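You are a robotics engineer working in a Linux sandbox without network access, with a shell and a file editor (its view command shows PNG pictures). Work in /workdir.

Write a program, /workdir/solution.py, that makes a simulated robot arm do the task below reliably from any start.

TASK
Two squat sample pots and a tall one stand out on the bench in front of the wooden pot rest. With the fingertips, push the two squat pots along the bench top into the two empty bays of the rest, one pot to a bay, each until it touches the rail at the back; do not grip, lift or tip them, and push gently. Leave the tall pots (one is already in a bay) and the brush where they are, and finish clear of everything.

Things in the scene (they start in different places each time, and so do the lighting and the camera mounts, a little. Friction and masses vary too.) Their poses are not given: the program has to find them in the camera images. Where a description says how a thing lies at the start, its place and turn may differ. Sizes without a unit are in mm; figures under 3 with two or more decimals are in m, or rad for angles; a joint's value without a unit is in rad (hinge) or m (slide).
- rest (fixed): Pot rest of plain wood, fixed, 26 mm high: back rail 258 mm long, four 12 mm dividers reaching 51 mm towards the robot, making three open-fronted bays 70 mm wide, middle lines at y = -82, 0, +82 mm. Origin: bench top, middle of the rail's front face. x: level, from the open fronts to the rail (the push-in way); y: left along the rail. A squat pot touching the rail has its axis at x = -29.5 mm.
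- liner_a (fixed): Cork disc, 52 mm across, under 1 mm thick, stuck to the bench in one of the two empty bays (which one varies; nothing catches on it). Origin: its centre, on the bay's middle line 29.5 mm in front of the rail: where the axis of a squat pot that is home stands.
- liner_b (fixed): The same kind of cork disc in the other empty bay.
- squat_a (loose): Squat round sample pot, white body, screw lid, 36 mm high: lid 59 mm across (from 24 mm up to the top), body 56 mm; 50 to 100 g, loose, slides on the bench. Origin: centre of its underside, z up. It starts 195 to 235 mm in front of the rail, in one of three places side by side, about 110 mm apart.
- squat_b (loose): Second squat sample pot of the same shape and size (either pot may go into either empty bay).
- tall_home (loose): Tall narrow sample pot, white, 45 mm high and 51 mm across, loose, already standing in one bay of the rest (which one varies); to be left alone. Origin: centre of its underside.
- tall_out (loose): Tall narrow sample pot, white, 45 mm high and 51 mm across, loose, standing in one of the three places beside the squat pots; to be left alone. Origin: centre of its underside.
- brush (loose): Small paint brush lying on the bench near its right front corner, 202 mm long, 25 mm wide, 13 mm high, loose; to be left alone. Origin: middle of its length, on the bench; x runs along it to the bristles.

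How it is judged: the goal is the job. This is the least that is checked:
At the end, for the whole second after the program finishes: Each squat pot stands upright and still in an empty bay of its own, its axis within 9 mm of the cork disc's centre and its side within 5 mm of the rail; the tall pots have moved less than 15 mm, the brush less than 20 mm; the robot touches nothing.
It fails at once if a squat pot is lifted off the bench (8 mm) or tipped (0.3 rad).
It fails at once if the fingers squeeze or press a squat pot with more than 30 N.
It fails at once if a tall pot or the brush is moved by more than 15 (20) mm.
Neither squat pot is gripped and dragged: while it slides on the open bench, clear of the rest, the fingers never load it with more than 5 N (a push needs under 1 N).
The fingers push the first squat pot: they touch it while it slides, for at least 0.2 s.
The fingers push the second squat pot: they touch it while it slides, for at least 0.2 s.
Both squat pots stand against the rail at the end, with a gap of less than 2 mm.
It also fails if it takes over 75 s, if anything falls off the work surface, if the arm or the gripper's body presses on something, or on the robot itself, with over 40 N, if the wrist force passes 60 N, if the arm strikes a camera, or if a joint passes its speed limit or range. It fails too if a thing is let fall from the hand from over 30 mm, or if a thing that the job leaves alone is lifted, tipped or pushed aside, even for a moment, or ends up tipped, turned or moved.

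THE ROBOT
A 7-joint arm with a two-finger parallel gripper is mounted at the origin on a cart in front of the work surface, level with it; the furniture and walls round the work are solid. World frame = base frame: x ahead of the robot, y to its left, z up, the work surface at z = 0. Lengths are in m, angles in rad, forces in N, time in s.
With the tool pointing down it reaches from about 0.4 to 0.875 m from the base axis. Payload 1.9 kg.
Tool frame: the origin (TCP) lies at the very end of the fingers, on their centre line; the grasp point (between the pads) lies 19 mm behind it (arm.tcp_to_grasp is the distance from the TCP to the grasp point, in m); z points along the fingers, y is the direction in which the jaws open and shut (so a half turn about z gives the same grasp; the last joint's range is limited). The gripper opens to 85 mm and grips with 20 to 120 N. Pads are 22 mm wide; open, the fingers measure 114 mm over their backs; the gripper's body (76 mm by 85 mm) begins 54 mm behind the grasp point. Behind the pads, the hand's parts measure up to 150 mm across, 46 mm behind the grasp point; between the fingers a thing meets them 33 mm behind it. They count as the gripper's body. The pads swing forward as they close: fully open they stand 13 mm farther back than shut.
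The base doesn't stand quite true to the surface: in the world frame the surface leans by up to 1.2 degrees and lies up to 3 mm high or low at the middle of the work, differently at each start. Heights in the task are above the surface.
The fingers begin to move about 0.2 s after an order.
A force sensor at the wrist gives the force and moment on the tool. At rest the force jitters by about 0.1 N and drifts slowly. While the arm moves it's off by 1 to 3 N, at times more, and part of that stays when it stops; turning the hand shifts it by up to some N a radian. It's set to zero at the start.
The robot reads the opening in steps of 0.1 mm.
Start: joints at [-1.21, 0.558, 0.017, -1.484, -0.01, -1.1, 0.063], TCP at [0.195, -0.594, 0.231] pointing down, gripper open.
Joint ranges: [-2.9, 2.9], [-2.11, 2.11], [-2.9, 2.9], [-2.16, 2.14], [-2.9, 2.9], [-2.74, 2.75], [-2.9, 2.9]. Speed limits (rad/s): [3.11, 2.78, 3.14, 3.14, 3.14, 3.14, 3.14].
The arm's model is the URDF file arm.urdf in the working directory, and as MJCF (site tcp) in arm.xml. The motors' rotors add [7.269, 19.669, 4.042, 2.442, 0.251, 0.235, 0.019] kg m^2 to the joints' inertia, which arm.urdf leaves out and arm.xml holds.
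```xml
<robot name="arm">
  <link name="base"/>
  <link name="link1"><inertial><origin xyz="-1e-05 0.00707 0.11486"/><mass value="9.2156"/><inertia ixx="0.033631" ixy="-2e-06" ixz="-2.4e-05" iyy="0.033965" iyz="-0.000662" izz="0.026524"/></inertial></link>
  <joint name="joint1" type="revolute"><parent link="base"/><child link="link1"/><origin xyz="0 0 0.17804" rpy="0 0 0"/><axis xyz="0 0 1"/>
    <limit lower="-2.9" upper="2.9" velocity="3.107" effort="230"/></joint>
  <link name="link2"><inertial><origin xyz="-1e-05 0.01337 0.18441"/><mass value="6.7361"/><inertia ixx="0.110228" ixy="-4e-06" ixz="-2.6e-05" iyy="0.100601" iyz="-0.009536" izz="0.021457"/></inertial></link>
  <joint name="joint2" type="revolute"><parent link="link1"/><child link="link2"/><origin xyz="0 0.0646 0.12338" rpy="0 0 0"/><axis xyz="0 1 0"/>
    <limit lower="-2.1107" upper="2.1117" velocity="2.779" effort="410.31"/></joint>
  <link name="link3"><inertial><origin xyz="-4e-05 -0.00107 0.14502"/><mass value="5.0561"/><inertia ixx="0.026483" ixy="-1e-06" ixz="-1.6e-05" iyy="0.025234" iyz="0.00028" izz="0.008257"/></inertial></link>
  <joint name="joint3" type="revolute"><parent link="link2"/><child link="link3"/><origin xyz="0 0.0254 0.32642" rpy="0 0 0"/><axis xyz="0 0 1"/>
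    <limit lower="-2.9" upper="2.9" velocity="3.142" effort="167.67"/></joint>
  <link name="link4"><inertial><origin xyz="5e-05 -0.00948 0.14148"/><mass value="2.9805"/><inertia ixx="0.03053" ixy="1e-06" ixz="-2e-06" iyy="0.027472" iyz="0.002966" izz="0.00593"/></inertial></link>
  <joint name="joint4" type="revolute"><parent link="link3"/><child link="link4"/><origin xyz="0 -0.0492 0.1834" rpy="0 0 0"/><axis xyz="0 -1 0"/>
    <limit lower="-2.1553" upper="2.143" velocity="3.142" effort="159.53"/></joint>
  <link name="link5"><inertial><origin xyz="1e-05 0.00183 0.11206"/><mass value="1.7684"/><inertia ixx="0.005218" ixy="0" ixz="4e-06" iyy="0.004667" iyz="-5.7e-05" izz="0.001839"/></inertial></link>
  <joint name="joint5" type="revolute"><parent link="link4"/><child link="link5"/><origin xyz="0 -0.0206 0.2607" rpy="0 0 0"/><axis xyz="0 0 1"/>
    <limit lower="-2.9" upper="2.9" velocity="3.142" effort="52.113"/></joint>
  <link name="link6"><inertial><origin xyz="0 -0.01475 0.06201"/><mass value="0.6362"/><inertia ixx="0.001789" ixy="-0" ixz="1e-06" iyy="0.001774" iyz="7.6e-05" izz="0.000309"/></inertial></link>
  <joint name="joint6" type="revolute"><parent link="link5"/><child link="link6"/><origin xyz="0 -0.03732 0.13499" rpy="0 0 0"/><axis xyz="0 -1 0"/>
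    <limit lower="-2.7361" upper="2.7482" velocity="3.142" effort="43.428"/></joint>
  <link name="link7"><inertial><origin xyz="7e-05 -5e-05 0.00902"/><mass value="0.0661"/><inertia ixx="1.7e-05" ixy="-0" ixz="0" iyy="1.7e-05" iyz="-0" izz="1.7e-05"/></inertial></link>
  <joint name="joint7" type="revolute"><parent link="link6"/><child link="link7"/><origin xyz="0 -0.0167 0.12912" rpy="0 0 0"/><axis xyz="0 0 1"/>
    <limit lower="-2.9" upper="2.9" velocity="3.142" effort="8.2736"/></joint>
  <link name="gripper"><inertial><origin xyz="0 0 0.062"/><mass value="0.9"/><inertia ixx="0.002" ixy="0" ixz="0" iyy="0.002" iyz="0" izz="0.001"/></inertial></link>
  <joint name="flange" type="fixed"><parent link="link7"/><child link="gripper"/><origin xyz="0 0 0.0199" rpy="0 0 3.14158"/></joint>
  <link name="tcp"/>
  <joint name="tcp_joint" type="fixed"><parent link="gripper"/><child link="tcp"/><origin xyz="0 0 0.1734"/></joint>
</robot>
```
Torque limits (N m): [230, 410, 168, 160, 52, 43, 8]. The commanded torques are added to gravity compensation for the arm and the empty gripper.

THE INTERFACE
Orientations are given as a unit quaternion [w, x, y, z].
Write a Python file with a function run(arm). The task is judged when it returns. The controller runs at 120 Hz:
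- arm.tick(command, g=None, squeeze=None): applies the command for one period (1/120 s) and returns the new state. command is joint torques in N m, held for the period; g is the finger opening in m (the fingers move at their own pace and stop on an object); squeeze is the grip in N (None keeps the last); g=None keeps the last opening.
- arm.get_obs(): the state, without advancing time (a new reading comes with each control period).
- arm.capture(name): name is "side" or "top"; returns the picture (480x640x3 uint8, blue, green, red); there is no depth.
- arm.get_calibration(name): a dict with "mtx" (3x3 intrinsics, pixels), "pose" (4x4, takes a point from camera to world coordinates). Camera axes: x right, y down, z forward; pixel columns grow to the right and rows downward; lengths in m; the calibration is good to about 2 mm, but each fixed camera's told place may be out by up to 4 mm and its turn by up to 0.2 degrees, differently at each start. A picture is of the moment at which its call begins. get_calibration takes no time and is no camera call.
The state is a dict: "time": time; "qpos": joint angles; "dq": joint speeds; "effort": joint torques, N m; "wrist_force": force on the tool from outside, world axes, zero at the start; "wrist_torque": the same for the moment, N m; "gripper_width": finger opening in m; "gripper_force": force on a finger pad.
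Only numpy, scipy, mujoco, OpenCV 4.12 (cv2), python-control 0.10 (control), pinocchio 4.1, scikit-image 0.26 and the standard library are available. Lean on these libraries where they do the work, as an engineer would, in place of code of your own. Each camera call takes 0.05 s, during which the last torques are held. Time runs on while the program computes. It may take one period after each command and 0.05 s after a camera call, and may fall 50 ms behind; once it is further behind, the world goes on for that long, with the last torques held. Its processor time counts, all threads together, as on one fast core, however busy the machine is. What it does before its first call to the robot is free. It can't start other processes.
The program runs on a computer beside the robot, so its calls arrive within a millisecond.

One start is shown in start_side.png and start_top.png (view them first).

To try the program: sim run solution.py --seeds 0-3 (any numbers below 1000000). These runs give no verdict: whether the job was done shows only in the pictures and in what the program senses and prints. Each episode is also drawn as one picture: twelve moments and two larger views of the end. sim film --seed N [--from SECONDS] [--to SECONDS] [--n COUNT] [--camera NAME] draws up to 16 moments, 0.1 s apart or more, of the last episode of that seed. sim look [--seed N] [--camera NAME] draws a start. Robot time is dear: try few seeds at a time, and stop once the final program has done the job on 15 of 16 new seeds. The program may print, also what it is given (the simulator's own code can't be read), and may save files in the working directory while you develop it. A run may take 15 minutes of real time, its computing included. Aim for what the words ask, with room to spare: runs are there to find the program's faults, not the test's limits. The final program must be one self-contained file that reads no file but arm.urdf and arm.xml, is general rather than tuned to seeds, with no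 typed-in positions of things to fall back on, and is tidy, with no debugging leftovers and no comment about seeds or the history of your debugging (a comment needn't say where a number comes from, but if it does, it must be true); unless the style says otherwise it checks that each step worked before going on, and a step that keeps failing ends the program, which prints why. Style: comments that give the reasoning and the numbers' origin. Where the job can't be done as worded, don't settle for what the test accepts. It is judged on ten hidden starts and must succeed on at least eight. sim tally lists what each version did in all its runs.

View /workdir/start_side.png

View /workdir/start_top.png

```bash
cd /workdir; ls -la; cat arm.xml; sim --help; nproc
```

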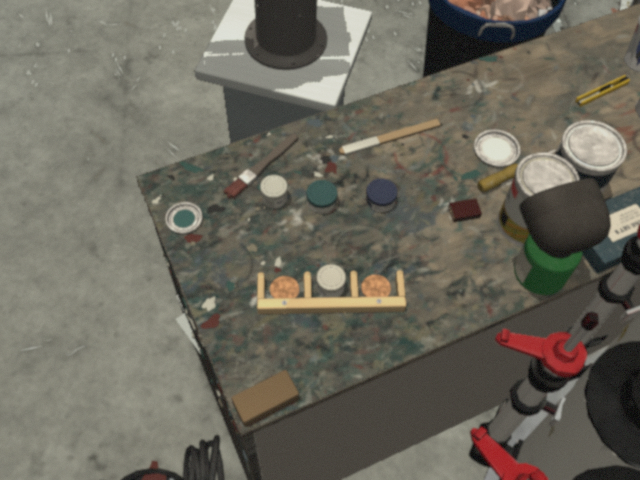

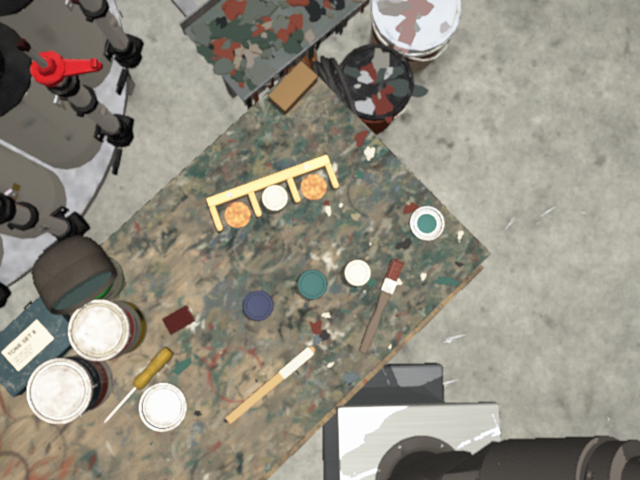

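```text
total 944
drwxr-xr-x  3 agent agent   4096 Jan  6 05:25 .
drwxr-xr-x 23 root  root    4096 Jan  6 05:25 ..
-rw-r--r--  1 agent agent   3485 Jan  1  1970 arm.urdf
-rw-r--r--  1 agent agent   2421 Jan  1  1970 arm.xml
drwxr-xr-x  2 agent agent   4096 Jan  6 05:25 pics
-rw-r--r--  1 agent agent 462889 Jan  1  1970 start_side.png
-rw-r--r--  1 agent agent 477986 Jan  1  1970 start_top.png
<mujoco model="arm">
  <compiler angle="radian" eulerseq="XYZ"/>
  <worldbody>
    <body name="link1" pos="0 0 0.17804" euler="0 0 0">
      <joint name="joint1" axis="0 0 1" range="-2.9 2.9" armature="7.27"/>
      <inertial pos="-1e-05 0.00707 0.11486" mass="9.2156" fullinertia="0.033631 0.033965 0.026524 -2e-06 -2.4e-05 -0.000662"/>
      <body name="link2" pos="0 0.0646 0.12338" euler="0 0 0">
        <joint name="joint2" axis="0 1 0" range="-2.1107 2.1117" armature="19.7"/>
        <inertial pos="-1e-05 0.01337 0.18441" mass="6.7361" fullinertia="0.110228 0.100601 0.021457 -4e-06 -2.6e-05 -0.009536"/>
        <body name="link3" pos="0 0.0254 0.32642" euler="0 0 0">
          <joint name="joint3" axis="0 0 1" range="-2.9 2.9" armature="4.04"/>
          <inertial pos="-4e-05 -0.00107 0.14502" mass="5.0561" fullinertia="0.026483 0.025234 0.008257 -1e-06 -1.6e-05 0.00028"/>
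          <body name="link4" pos="0 -0.0492 0.1834" euler="0 0 0">
            <joint name="joint4" axis="0 -1 0" range="-2.1553 2.143" armature="2.44"/>
            <inertial pos="5e-05 -0.00948 0.14148" mass="2.9805" fullinertia="0.03053 0.027472 0.00593 1e-06 -2e-06 0.002966"/>
            <body name="link5" pos="0 -0.0206 0.2607" euler="0 0 0">
              <joint name="joint5" axis="0 0 1" range="-2.9 2.9" armature="0.251"/>
              <inertial pos="1e-05 0.00183 0.11206" mass="1.7684" fullinertia="0.005218 0.004667 0.001839 0 4e-06 -5.7e-05"/>
              <body name="link6" pos="0 -0.03732 0.13499" euler="0 0 0">
                <joint name="joint6" axis="0 -1 0" range="-2.7361 2.7482" armature="0.235"/>
                <inertial pos="0 -0.01475 0.06201" mass="0.6362" fullinertia="0.001789 0.001774 0.000309 -0 1e-06 7.6e-05"/>
                <body name="link7" pos="0 -0.0167 0.12912" euler="0 0 0">
                  <joint name="joint7" axis="0 0 1" range="-2.9 2.9" armature="0.0186"/>
                  <inertial pos="7e-05 -5e-05 0.00902" mass="0.0661" fullinertia="1.7e-05 1.7e-05 1.7e-05 -0 0 -0"/>
                  <body name="gripper" pos="0 0 0.0199" euler="0 0 3.14158">
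                    <inertial pos="0 0 0.062" mass="0.9" diaginertia="0.002 0.002 0.001"/>
                    <site name="tcp" pos="0 0 0.1734"/>
                  </body>
                </body>
              </body>
            </body>
          </body>
        </body>
      </body>
    </body>
  </worldbody>
</mujoco>usage: sim [-h] {run,look,film,tally} ...

positional arguments:
  {run,look,film,tally}

options:
  -h, --help            show this help message and exit
4
```

```bash
cd /workdir; sim run --help; sim look --help; sim film --help; sim tally; for s in 1 2 3; do sim look --seed $s; done; ls pics
```

```text
usage: sim run [-h] [--seeds SEEDS] [--film] program

positional arguments:
  program

options:
  -h, --help     show this help message and exit
  --seeds SEEDS
  --film
usage: sim look [-h] [--seed SEED] [--camera CAMERA]

options:
  -h, --help       show this help message and exit
  --seed SEED
  --camera CAMERA
usage: sim film [-h] [--seed SEED] [--from START] [--to STOP] [--n N]
                [--camera CAMERA]

options:
  -h, --help       show this help message and exit
  --seed SEED
  --from START
  --to STOP
  --n N
  --camera CAMERA
no runs yet
picture: /workdir/pics/look_1.png
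picture: /workdir/pics/look_2.png
picture: /workdir/pics/look_3.png
look_1.png
look_2.png
look_3.png
```

View /workdir/pics/look_1.png

View /workdir/pics/look_2.png

View /workdir/pics/look_3.png

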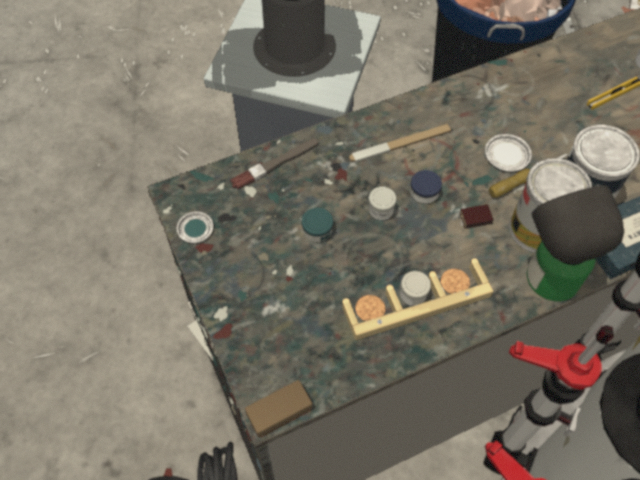

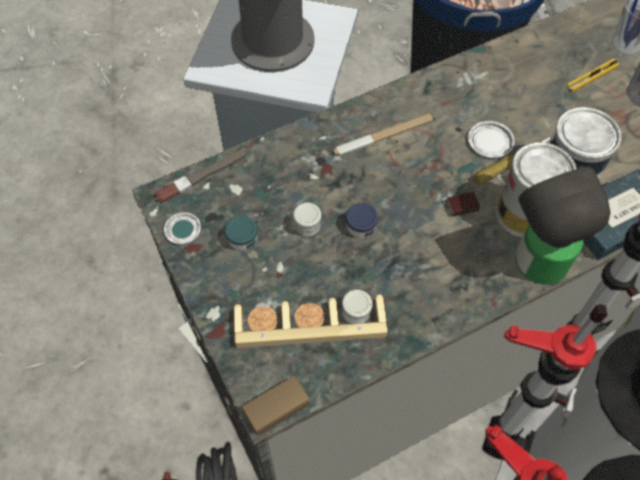

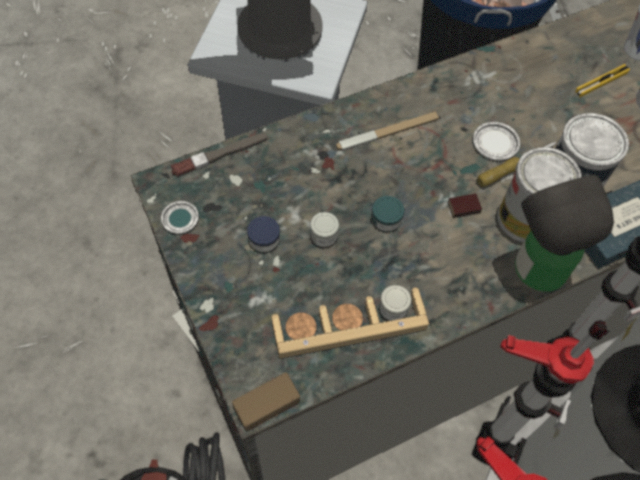

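```bash
cd /workdir; mkdir -p data; cat > grab.py <<'E'
import numpy as np, time, os, pickle
def run(arm):
    d={}
    for n in ("top","side"):
        d[n]=[arm.capture(n) for _ in range(2)]
        d[n+"_cal"]=arm.get_calibration(n)
    d["obs"]=arm.get_obs()
    k=len(os.listdir("data"))
    pickle.dump(d,open("data/g%02d_%d.pkl"%(k,time.time_ns()%100000),"wb"))
    print(d["top_cal"],d["side_cal"],d["obs"])
E
sim run grab.py --seeds 0-1; ls data
```

```text
seed 0: ran (1.5 s)
  peaks (forces smoothed over 0.04 s; joint_speed as a share of its limit): {'wrist_N': 0.05, 'joint_speed': 0.0}
  printed:
    {'mtx': array([[680.58585912,   0.        , 313.77413502],
           [  0.        , 680.58585912, 232.98045977],
           [  0.        ,   0.        ,   1.        ]]), 'pose': array([[ 0.00408452, -0.99487476,  0.10103236,  0.35019727],
           [-0.99994998, -0.00314102,  0.00949591,  0.20827244],
           [-0.0091299 , -0.1010661 , -0.99483782,  1.34660628],
           [ 0.        ,  0.        ,  0.        ,  1.        ]])} {'mtx': array([[734.43890951,   0.        , 311.46797567],
           [  0.        , 734.43890951, 230.41971974],
           [  0.        ,   0.        ,   1.        ]]), 'pose': array([[-0.28827266,  0.81740391, -0.49874815,  1.11722774],
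           [ 0.95753983,  0.24827905, -0.14654347,  0.38321398],
           [ 0.00404352, -0.5198157 , -0.85426886,  1.16301529],
           [ 0.        ,  0.        ,  0.        ,  1.        ]])} {'time': 0.2, 'qpos': array([-1.20981781,  0.5588714 ,  0.0173845 , -1.48478991, -0.01023537,
           -1.09959077,  0.06255886]), 'dq': array([ 0.00018175, -0.00141078,  0.00249105,  0.00210632,  0.00173766,
            0.00073225,  0.00126411]), 'effort': array([-2.74344796e-01, -5.02378379e+01, -2.49557406e+00,  1.50959795e+01,
           -6.54955330e-01,  2.78805641e-02,  4.57345434e-03]), 'wrist_force': array([-0.12022162, -0.01604437, -0.11934865]), 'wrist_torque': array([0.00894181, 0.00546774, 0.00341534]), 'gripper_force': 0.0, 'gripper_width': 0.08539999999999999}
seed 1: ran (1.5 s)
  peaks (forces smoothed over 0.04 s; joint_speed as a share of its limit): {'wrist_N': 0.06, 'joint_speed': 0.0}
  printed:
    {'mtx': array([[680.58585912,   0.        , 313.77413502],
           [  0.        , 680.58585912, 232.98045977],
           [  0.        ,   0.        ,   1.        ]]), 'pose': array([[-0.0192178 , -0.99800446,  0.06014794,  0.37420068],
           [-0.9997842 ,  0.01870775, -0.00903165,  0.21328603],
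           [ 0.0078884 , -0.06030853, -0.99814861,  1.34256229],
           [ 0.        ,  0.        ,  0.        ,  1.        ]])} {'mtx': array([[734.43890951,   0.        , 311.46797567],
           [  0.        , 734.43890951, 230.41971974],
           [  0.        ,   0.        ,   1.        ]]), 'pose': array([[-0.29780444,  0.80718359, -0.5096736 ,  1.15383284],
           [ 0.95462509,  0.25076842, -0.16064288,  0.40264084],
           [-0.00185825, -0.53438736, -0.84523765,  1.17000778],
           [ 0.        ,  0.        ,  0.        ,  1.        ]])} {'time': 0.2, 'qpos': array([-1.20984415,  0.55892059,  0.0173454 , -1.48491802, -0.01019862,
           -1.09961494,  0.06260814]), 'dq': array([ 0.00106035,  0.00070494,  0.0002619 , -0.00027543, -0.00142655,
            0.00144165,  0.00057148]), 'effort': array([ 7.86739086e-01, -5.04770213e+01, -2.14259012e+00,  1.50530337e+01,
           -6.78468804e-01,  9.69479714e-03, -5.44534731e-02]), 'wrist_force': array([-0.01595988, -0.04900631, -0.09098545]), 'wrist_torque': array([ 0.01020391, -0.00274109, -0.00331928]), 'gripper_force': 0.0, 'gripper_width': 0.08539999999999999}
2 run
g00_97523.pkl
g01_27643.pkl
```

```bash
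cd /workdir; sed -i '/print(/d' grab.py; sim run grab.py --seeds 2-13 | grep -c ran; ls data; cat > ortho.py <<'E'
import numpy as np, cv2, pickle, glob
def ortho(img,cal,z,x0=0.2,x1=0.85,y0=-0.2,y1=0.65,res=0.001):
    xs=np.arange(x1,x0,-res); ys=np.arange(y1,y0,-res)
    X,Y=np.meshgrid(xs,ys,indexing='ij')
    P=np.stack([X,Y,np.full_like(X,z)],-1)
    T=cal['pose'];c=(P-T[:3,3])@T[:3,:3]; u=c@cal['mtx'].T; u=(u[...,:2]/u[...,2:]).astype(np.float32)
    return cv2.remap(img,u[...,0],u[...,1],cv2.INTER_CUBIC)
if __name__=="__main__":
    fs=sorted(glob.glob('data/g*.pkl'))
    ims=[]
    for f in fs[:12]:
        d=pickle.load(open(f,'rb'))
        ims.append(ortho(d['top'][0],d['top_cal'],0.0,res=0.0016))
    cv2.imwrite('pics/o.png',np.vstack([np.hstack(ims[i:i+3]) for i in (0,3,6,9)]))
    d=pickle.load(open(fs[0],'rb'))
    cv2.imwrite('pics/z.png',np.hstack([cv2.resize(d['top'][0][140:340,190:400],None,fx=4,fy=4,interpolation=cv2.INTER_CUBIC),cv2.resize(d['side'][0][140:340,220:430],None,fx=4,fy=4,interpolation=cv2.INTER_CUBIC)]))
    print(np.std(d['top'][0].astype(float)-d['top'][1]))
E
python3 ortho.py
```

View /workdir/pics/o.png

View /workdir/pics/z.png

```text
12
g00_97523.pkl
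g01_27643.pkl
g02_7726.pkl
g03_24628.pkl
g04_34188.pkl
g05_34297.pkl
g06_92491.pkl
g07_46436.pkl
g08_62564.pkl
g09_44595.pkl
g10_87107.pkl
g11_20015.pkl
g12_28534.pkl
g13_11101.pkl
1.6157268961278777
```

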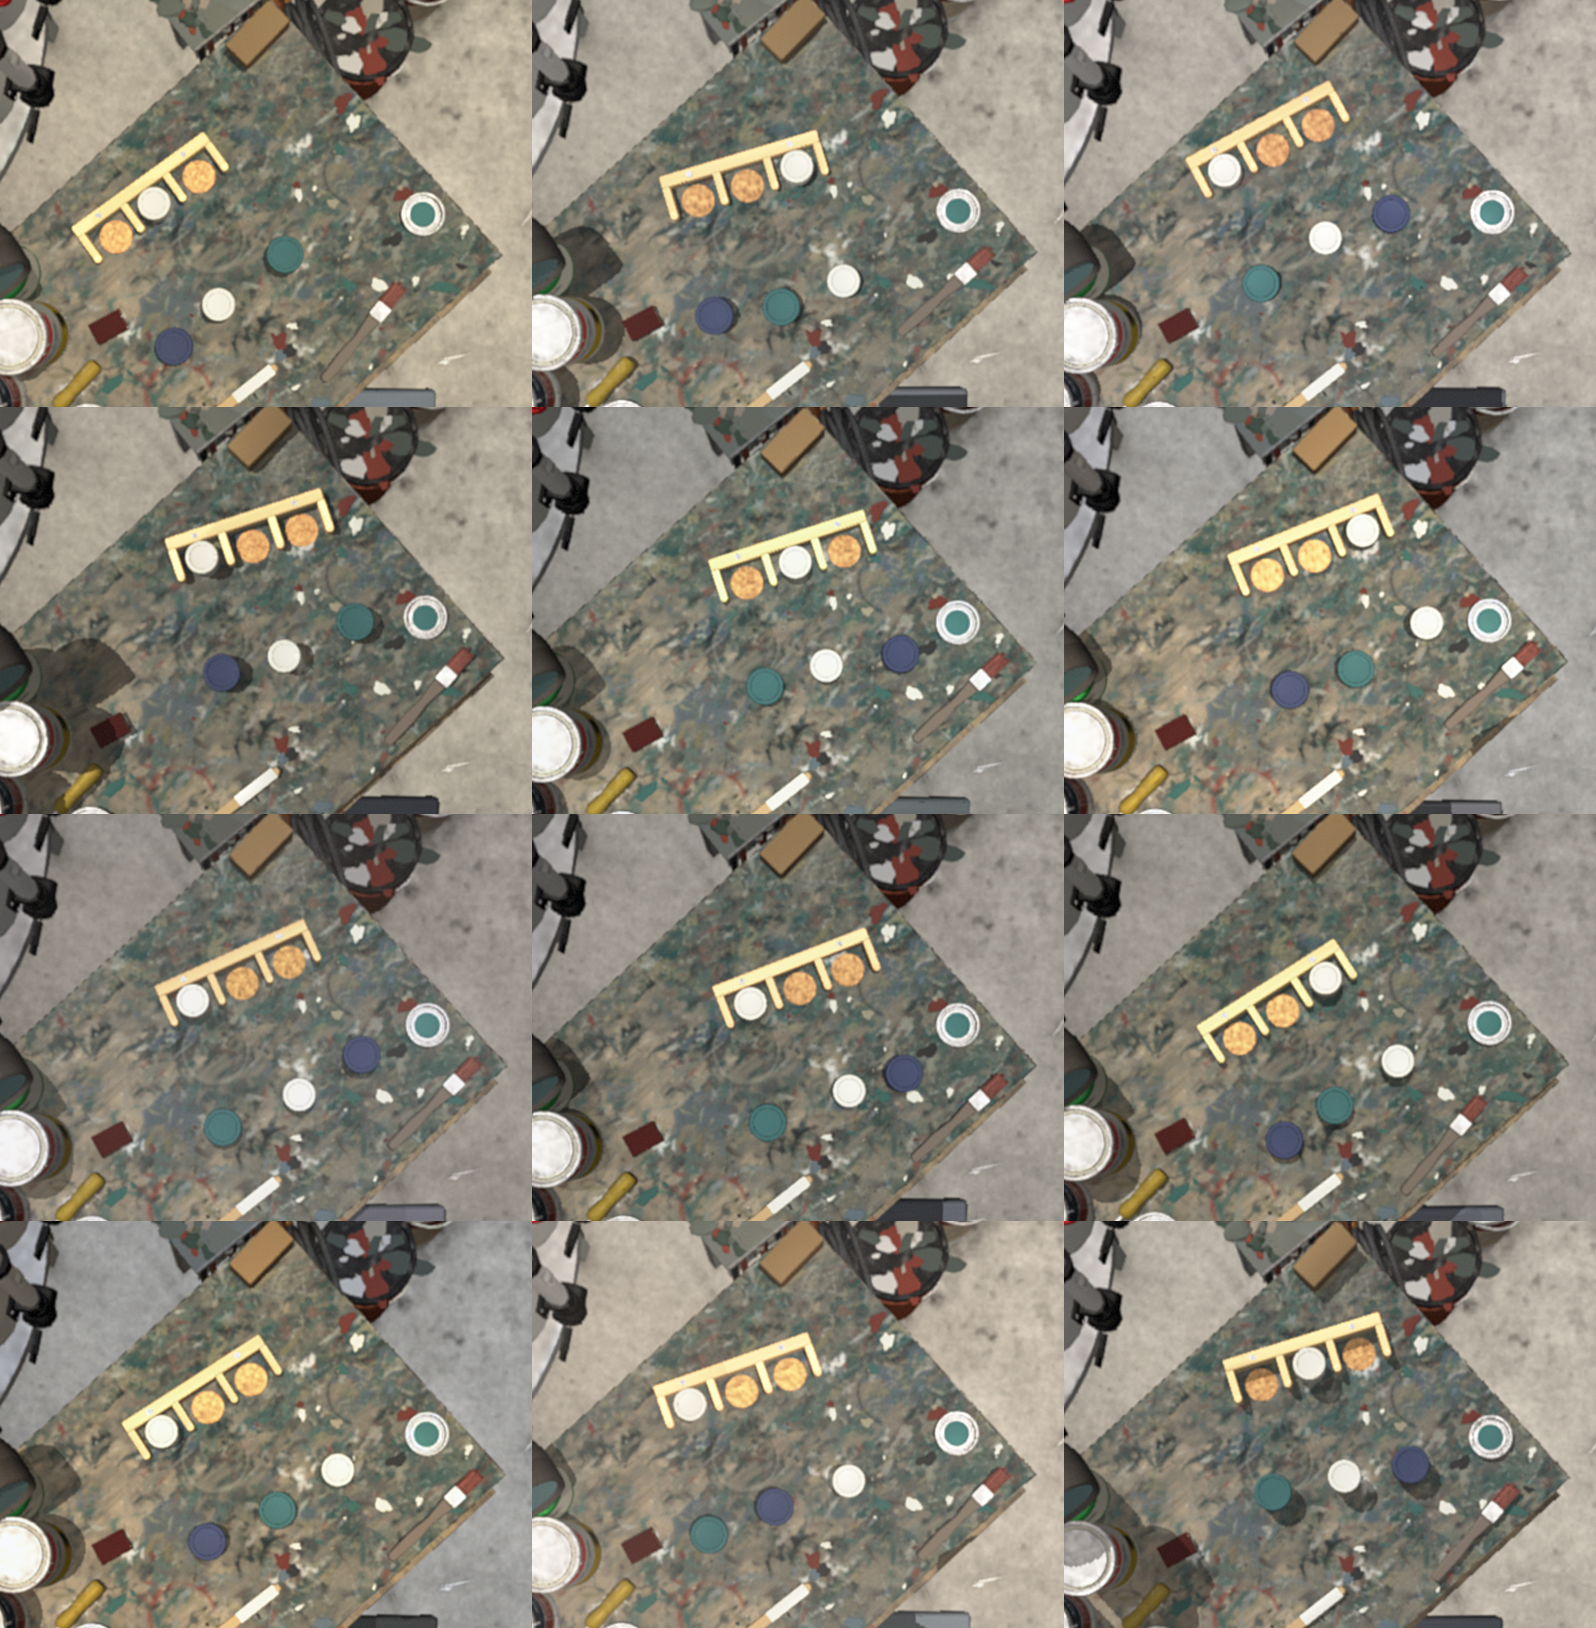

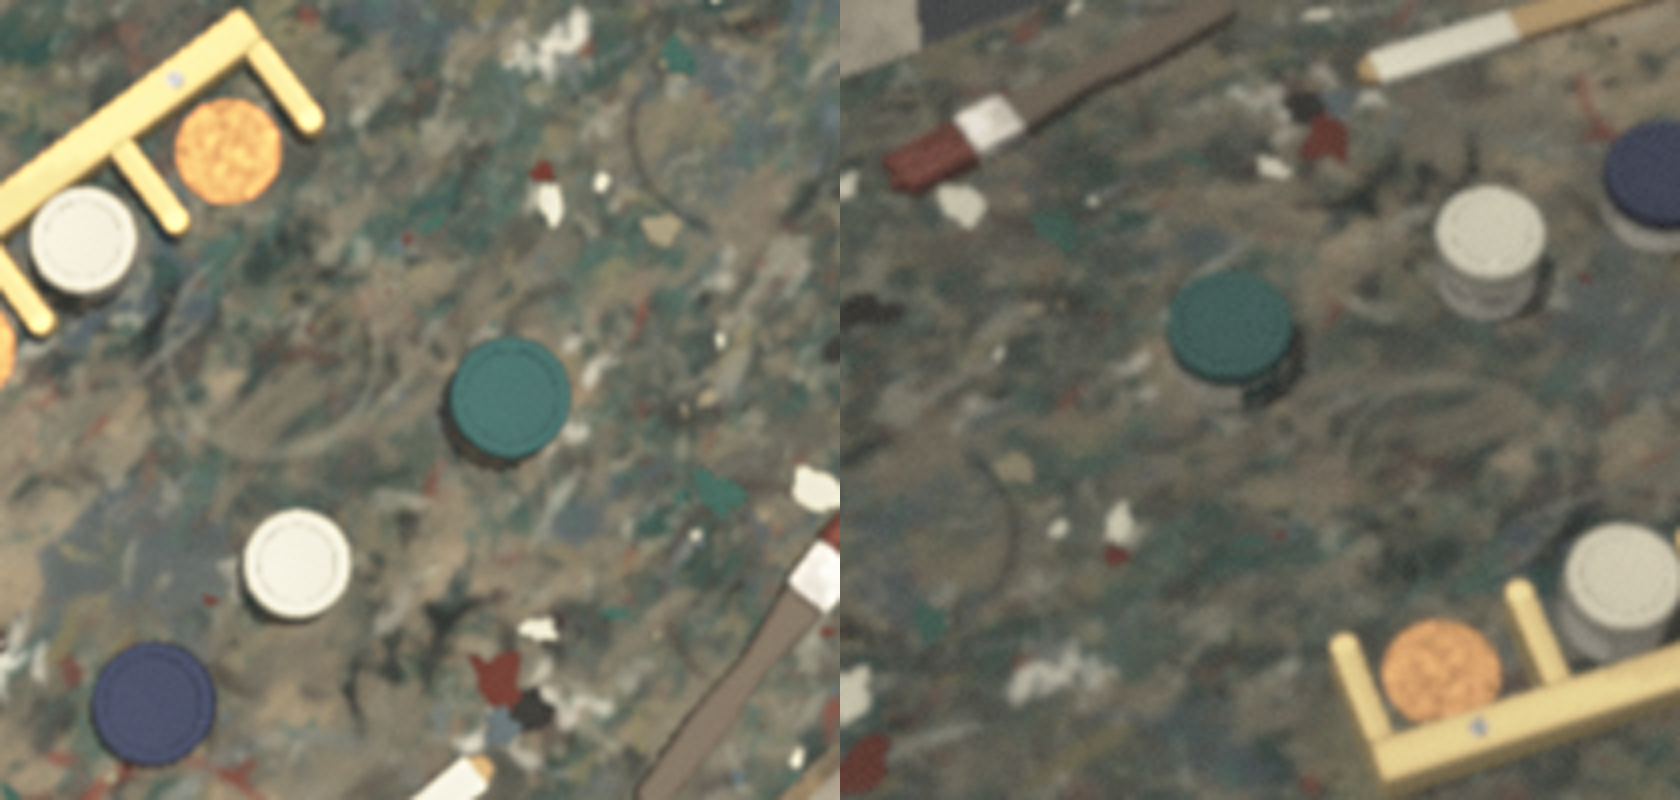

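```bash
cd /workdir; cat > reach.py <<'E'
import numpy as np, mujoco
from scipy.optimize import least_squares
from scipy.spatial.transform import Rotation as Ro
m=mujoco.MjModel.from_xml_path('arm.xml');d=mujoco.MjData(m)
def fk(q):
    d.qpos[:]=q;mujoco.mj_kinematics(m,d);return d.site_xpos[0].copy(),d.site_xmat[0].reshape(3,3).copy()
q0=np.array([-1.21, 0.558, 0.017, -1.484, -0.01, -1.1, 0.063]);print(fk(q0))
np.set_printoptions(precision=2,suppress=True)
for j3 in (-1.0,-.8,-.6,-.3,0,.3,.6,.8,1.0):
  q=q0.copy();q[0]=0.5
  for r,z in ((.7,.02),(.55,.02),(.45,.02),(.40,.02),(.38,.02),(.36,.02),(.36,.09)):
    p=np.array([r*np.cos(.5),r*np.sin(.5),z]);R=Ro.from_euler('z',.45).as_matrix()@np.diag([-1,1,-1.])
    def f(x):
        qq=np.insert(x,2,j3);P,RR=fk(qq);return np.r_[P-p,Ro.from_matrix(RR@R.T).as_rotvec()]
    s=least_squares(f,np.delete(q,2));q=np.insert(s.x,2,j3);fk(q)
    print(j3,r,z,q,'%.0e'%s.cost,'elbow',d.xpos[4])
E
python3 reach.py
```

```text
(array([ 0.19509347, -0.59374784,  0.2312583 ]), array([[ 3.11498609e-01, -9.50246608e-01, -3.52891723e-05],
       [-9.50246552e-01, -3.11498603e-01,  3.32407398e-04],
       [-3.26861530e-04, -7.00110278e-05, -9.99999944e-01]]))
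-1.0 0.7 0.02 [ 0.91  1.31 -1.   -1.15  1.07 -1.19  2.64] 5e-29 elbow [0.24 0.42 0.47]
-1.0 0.55 0.02 [ 1.06  1.19 -1.   -1.6   1.14 -1.03  2.38] 9e-27 elbow [0.17 0.43 0.53]
-1.0 0.45 0.02 [ 1.13  1.12 -1.   -1.87  1.22 -0.94  2.2 ] 1e-17 elbow [0.13 0.43 0.56]
-1.0 0.4 0.02 [ 1.15  1.09 -1.   -1.99  1.27 -0.89  2.1 ] 1e-20 elbow [0.12 0.42 0.58]
-1.0 0.38 0.02 [ 1.16  1.08 -1.   -2.04  1.3  -0.88  2.06] 6e-26 elbow [0.11 0.42 0.58]
-1.0 0.36 0.02 [ 1.16  1.06 -1.   -2.09  1.32 -0.86  2.01] 2e-25 elbow [0.11 0.42 0.58]
-1.0 0.36 0.09 [ 1.21  0.86 -1.   -2.07  1.04 -0.83  2.26] 7e-27 elbow [0.07 0.36 0.67]
-0.8 0.7 0.02 [ 0.88  1.21 -0.8  -1.18  0.86 -1.08  2.72] 9e-31 elbow [0.26 0.39 0.51]
-0.8 0.55 0.02 [ 1.    1.06 -0.8  -1.63  0.95 -0.88  2.5 ] 1e-26 elbow [0.19 0.39 0.58]
-0.8 0.45 0.02 [ 1.05  0.97 -0.8  -1.89  1.04 -0.76  2.33] 6e-17 elbow [0.15 0.38 0.62]
-0.8 0.4 0.02 [ 1.07  0.94 -0.8  -2.02  1.1  -0.7   2.23] 6e-20 elbow [0.14 0.37 0.63]
-0.8 0.38 0.02 [ 1.08  0.92 -0.8  -2.07  1.13 -0.68  2.18] 3e-25 elbow [0.13 0.37 0.64]
-0.8 0.36 0.02 [ 1.08  0.91 -0.8  -2.12  1.17 -0.66  2.13] 9e-25 elbow [0.13 0.36 0.64]
-0.8 0.36 0.09 [ 1.13  0.71 -0.8  -2.11  0.84 -0.68  2.45] 2e-27 elbow [0.08 0.3  0.71]
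-0.6 0.7 0.02 [ 0.82  1.12 -0.6  -1.22  0.65 -0.99  2.83] 6e-29 elbow [0.27 0.36 0.55]
-0.6 0.55 0.02 [ 0.91  0.95 -0.6  -1.67  0.73 -0.76  2.65] 1e-26 elbow [0.2  0.35 0.62]
-0.6 0.45 0.02 [ 0.96  0.86 -0.6  -1.93  0.83 -0.62  2.5 ] 8e-31 elbow [0.17 0.33 0.66]
-0.6 0.4 0.02 [ 0.97  0.82 -0.6  -2.06  0.9  -0.55  2.4 ] 2e-19 elbow [0.16 0.32 0.67]
-0.6 0.38 0.02 [ 0.98  0.8  -0.6  -2.1   0.94 -0.53  2.36] 9e-25 elbow [0.15 0.31 0.68]
-0.6 0.36 0.02 [ 0.98  0.79 -0.6  -2.15  0.98 -0.5   2.3 ] 4e-24 elbow [0.15 0.31 0.68]
-0.6 0.36 0.09 [ 1.03  0.6  -0.6  -2.15  0.63 -0.57  2.66] 1e-28 elbow [0.09 0.25 0.74]
-0.3 0.7 0.02 [ 0.7   1.01 -0.3  -1.29  0.33 -0.89  3.02] 2e-24 elbow [0.3  0.31 0.59]
-0.3 0.55 0.02 [ 0.75  0.82 -0.3  -1.76  0.38 -0.62  2.92] 1e-26 elbow [0.24 0.28 0.66]
-0.3 0.45 0.02 [ 0.78  0.73 -0.3  -2.02  0.46 -0.46  2.83] 1e-30 elbow [0.2  0.26 0.69]
-0.3 0.4 0.02 [ 0.79  0.69 -0.3  -2.14  0.52 -0.39  2.76] 2e-19 elbow [0.19 0.25 0.71]
-0.3 0.38 0.02 [ 0.8   0.67 -0.3  -2.19  0.56 -0.36  2.72] 2e-24 elbow [0.18 0.25 0.71]
-0.3 0.36 0.02 [ 0.8   0.66 -0.3  -2.23  0.6  -0.33  2.68] 9e-24 elbow [0.18 0.25 0.71]
-0.3 0.36 0.09 [ 0.83  0.47 -0.3  -2.23  0.3  -0.47  2.98] 3e-21 elbow [0.12 0.19 0.76]
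0 0.7 0.02 [ 0.55  0.92  0.   -1.39  0.   -0.83  3.24] 3e-17 elbow [0.33 0.25 0.61]
0 0.55 0.02 [ 0.56  0.74  0.   -1.86 -0.   -0.55  3.25] 2e-29 elbow [0.27 0.22 0.68]
0 0.45 0.02 [ 0.58  0.64  0.   -2.13  0.   -0.37  3.27] 2e-18 elbow [0.23 0.2  0.71]
0 0.4 0.02 [ 0.58  0.6   0.   -2.26 -0.   -0.28  3.28] 9e-23 elbow [0.22 0.19 0.72]
0 0.38 0.02 [ 0.59  0.59  0.   -2.31 -0.   -0.25  3.28] 1e-28 elbow [0.21 0.19 0.73]
0 0.36 0.02 [ 0.59  0.57  0.   -2.36 -0.   -0.21  3.29] 3e-28 elbow [0.21 0.19 0.73]
0 0.36 0.09 [ 0.59  0.39  0.   -2.32 -0.   -0.43  3.29] 3e-20 elbow [0.14 0.14 0.77]
0.3 0.7 0.02 [ 0.37  0.88  0.3  -1.48 -0.31 -0.83 -2.81] 8e-25 elbow [0.36 0.19 0.62]
0.3 0.55 0.02 [ 0.34  0.69  0.3  -1.96 -0.37 -0.54 -2.69] 1e-24 elbow [0.3  0.15 0.68]
0.3 0.45 0.02 [ 0.34  0.59  0.3  -2.25 -0.49 -0.36 -2.55] 1e-29 elbow [0.27 0.14 0.72]
0.3 0.4 0.02 [ 0.33  0.55  0.3  -2.39 -0.63 -0.27 -2.39] 9e-28 elbow [0.25 0.13 0.73]
0.3 0.38 0.02 [ 0.32  0.54  0.3  -2.45 -0.74 -0.23 -2.28] 4e-19 elbow [0.25 0.13 0.73]
0.3 0.36 0.02 [ 0.3   0.53  0.3  -2.52 -0.93 -0.19 -2.11] 7e-27 elbow [0.24 0.12 0.73]
0.3 0.36 0.09 [ 0.35  0.34  0.3  -2.41 -0.25 -0.41 -2.73] 1e-28 elbow [0.16 0.1  0.78]
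0.6 0.7 0.02 [ 0.18  0.88  0.6  -1.57 -0.6  -0.88 -2.59] 5e-27 elbow [0.4  0.12 0.6 ]
0.6 0.55 0.02 [ 0.12  0.69  0.6  -2.05 -0.69 -0.6  -2.39] 3e-26 elbow [0.34 0.09 0.68]
0.6 0.45 0.02 [ 0.09  0.6   0.6  -2.34 -0.85 -0.43 -2.18] 3e-25 elbow [0.3  0.08 0.71]
0.6 0.4 0.02 [ 0.07  0.56  0.6  -2.48 -1.03 -0.36 -2.  ] 9e-27 elbow [0.29 0.07 0.72]
0.6 0.38 0.02 [ 0.05  0.55  0.6  -2.53 -1.13 -0.33 -1.9 ] 1e-18 elbow [0.29 0.06 0.72]
0.6 0.36 0.02 [ 0.04  0.54  0.6  -2.59 -1.26 -0.31 -1.77] 6e-18 elbow [0.28 0.06 0.73]
0.6 0.36 0.09 [ 0.11  0.32  0.6  -2.49 -0.45 -0.42 -2.5 ] 4e-28 elbow [0.18 0.07 0.78]
0.8 0.7 0.02 [ 0.06  0.91  0.8  -1.63 -0.77 -0.95 -2.45] 1e-27 elbow [0.42 0.08 0.59]
0.8 0.55 0.02 [-0.03  0.73  0.8  -2.1  -0.86 -0.68 -2.23] 2e-24 elbow [0.37 0.05 0.66]
0.8 0.45 0.02 [-0.07  0.62  0.8  -2.38 -1.   -0.52 -2.02] 7e-26 elbow [0.33 0.03 0.69]
0.8 0.4 0.02 [-0.09  0.58  0.8  -2.52 -1.15 -0.45 -1.86] 1e-28 elbow [0.31 0.03 0.71]
0.8 0.38 0.02 [-0.1   0.57  0.8  -2.57 -1.23 -0.43 -1.78] 4e-20 elbow [0.31 0.03 0.71]
0.8 0.36 0.02 [-0.11  0.56  0.8  -2.62 -1.32 -0.41 -1.68] 9e-20 elbow [0.31 0.02 0.71]
0.8 0.36 0.09 [-0.05  0.32  0.8  -2.53 -0.55 -0.44 -2.36] 4e-31 elbow [0.2  0.05 0.77]
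1.0 0.7 0.02 [-0.06  0.97  1.   -1.67 -0.93 -1.05 -2.34] 6e-28 elbow [0.45 0.04 0.55]
1.0 0.55 0.02 [-0.16  0.79  1.   -2.14 -0.99 -0.79 -2.1 ] 7e-23 elbow [ 0.4  -0.    0.63]
1.0 0.45 0.02 [-0.2   0.68  1.   -2.41 -1.1  -0.63 -1.9 ] 1e-28 elbow [ 0.36 -0.01  0.67]
1.0 0.4 0.02 [-0.22  0.63  1.   -2.54 -1.21 -0.56 -1.76] 8e-31 elbow [ 0.34 -0.01  0.69]
1.0 0.38 0.02 [-0.23  0.62  1.   -2.6  -1.27 -0.54 -1.7 ] 2e-21 elbow [ 0.34 -0.01  0.69]
1.0 0.36 0.02 [-0.24  0.61  1.   -2.65 -1.33 -0.52 -1.62] 5e-21 elbow [ 0.33 -0.01  0.7 ]
1.0 0.36 0.09 [-0.2   0.33  1.   -2.57 -0.64 -0.47 -2.23] 2e-25 elbow [0.21 0.02 0.77]
```

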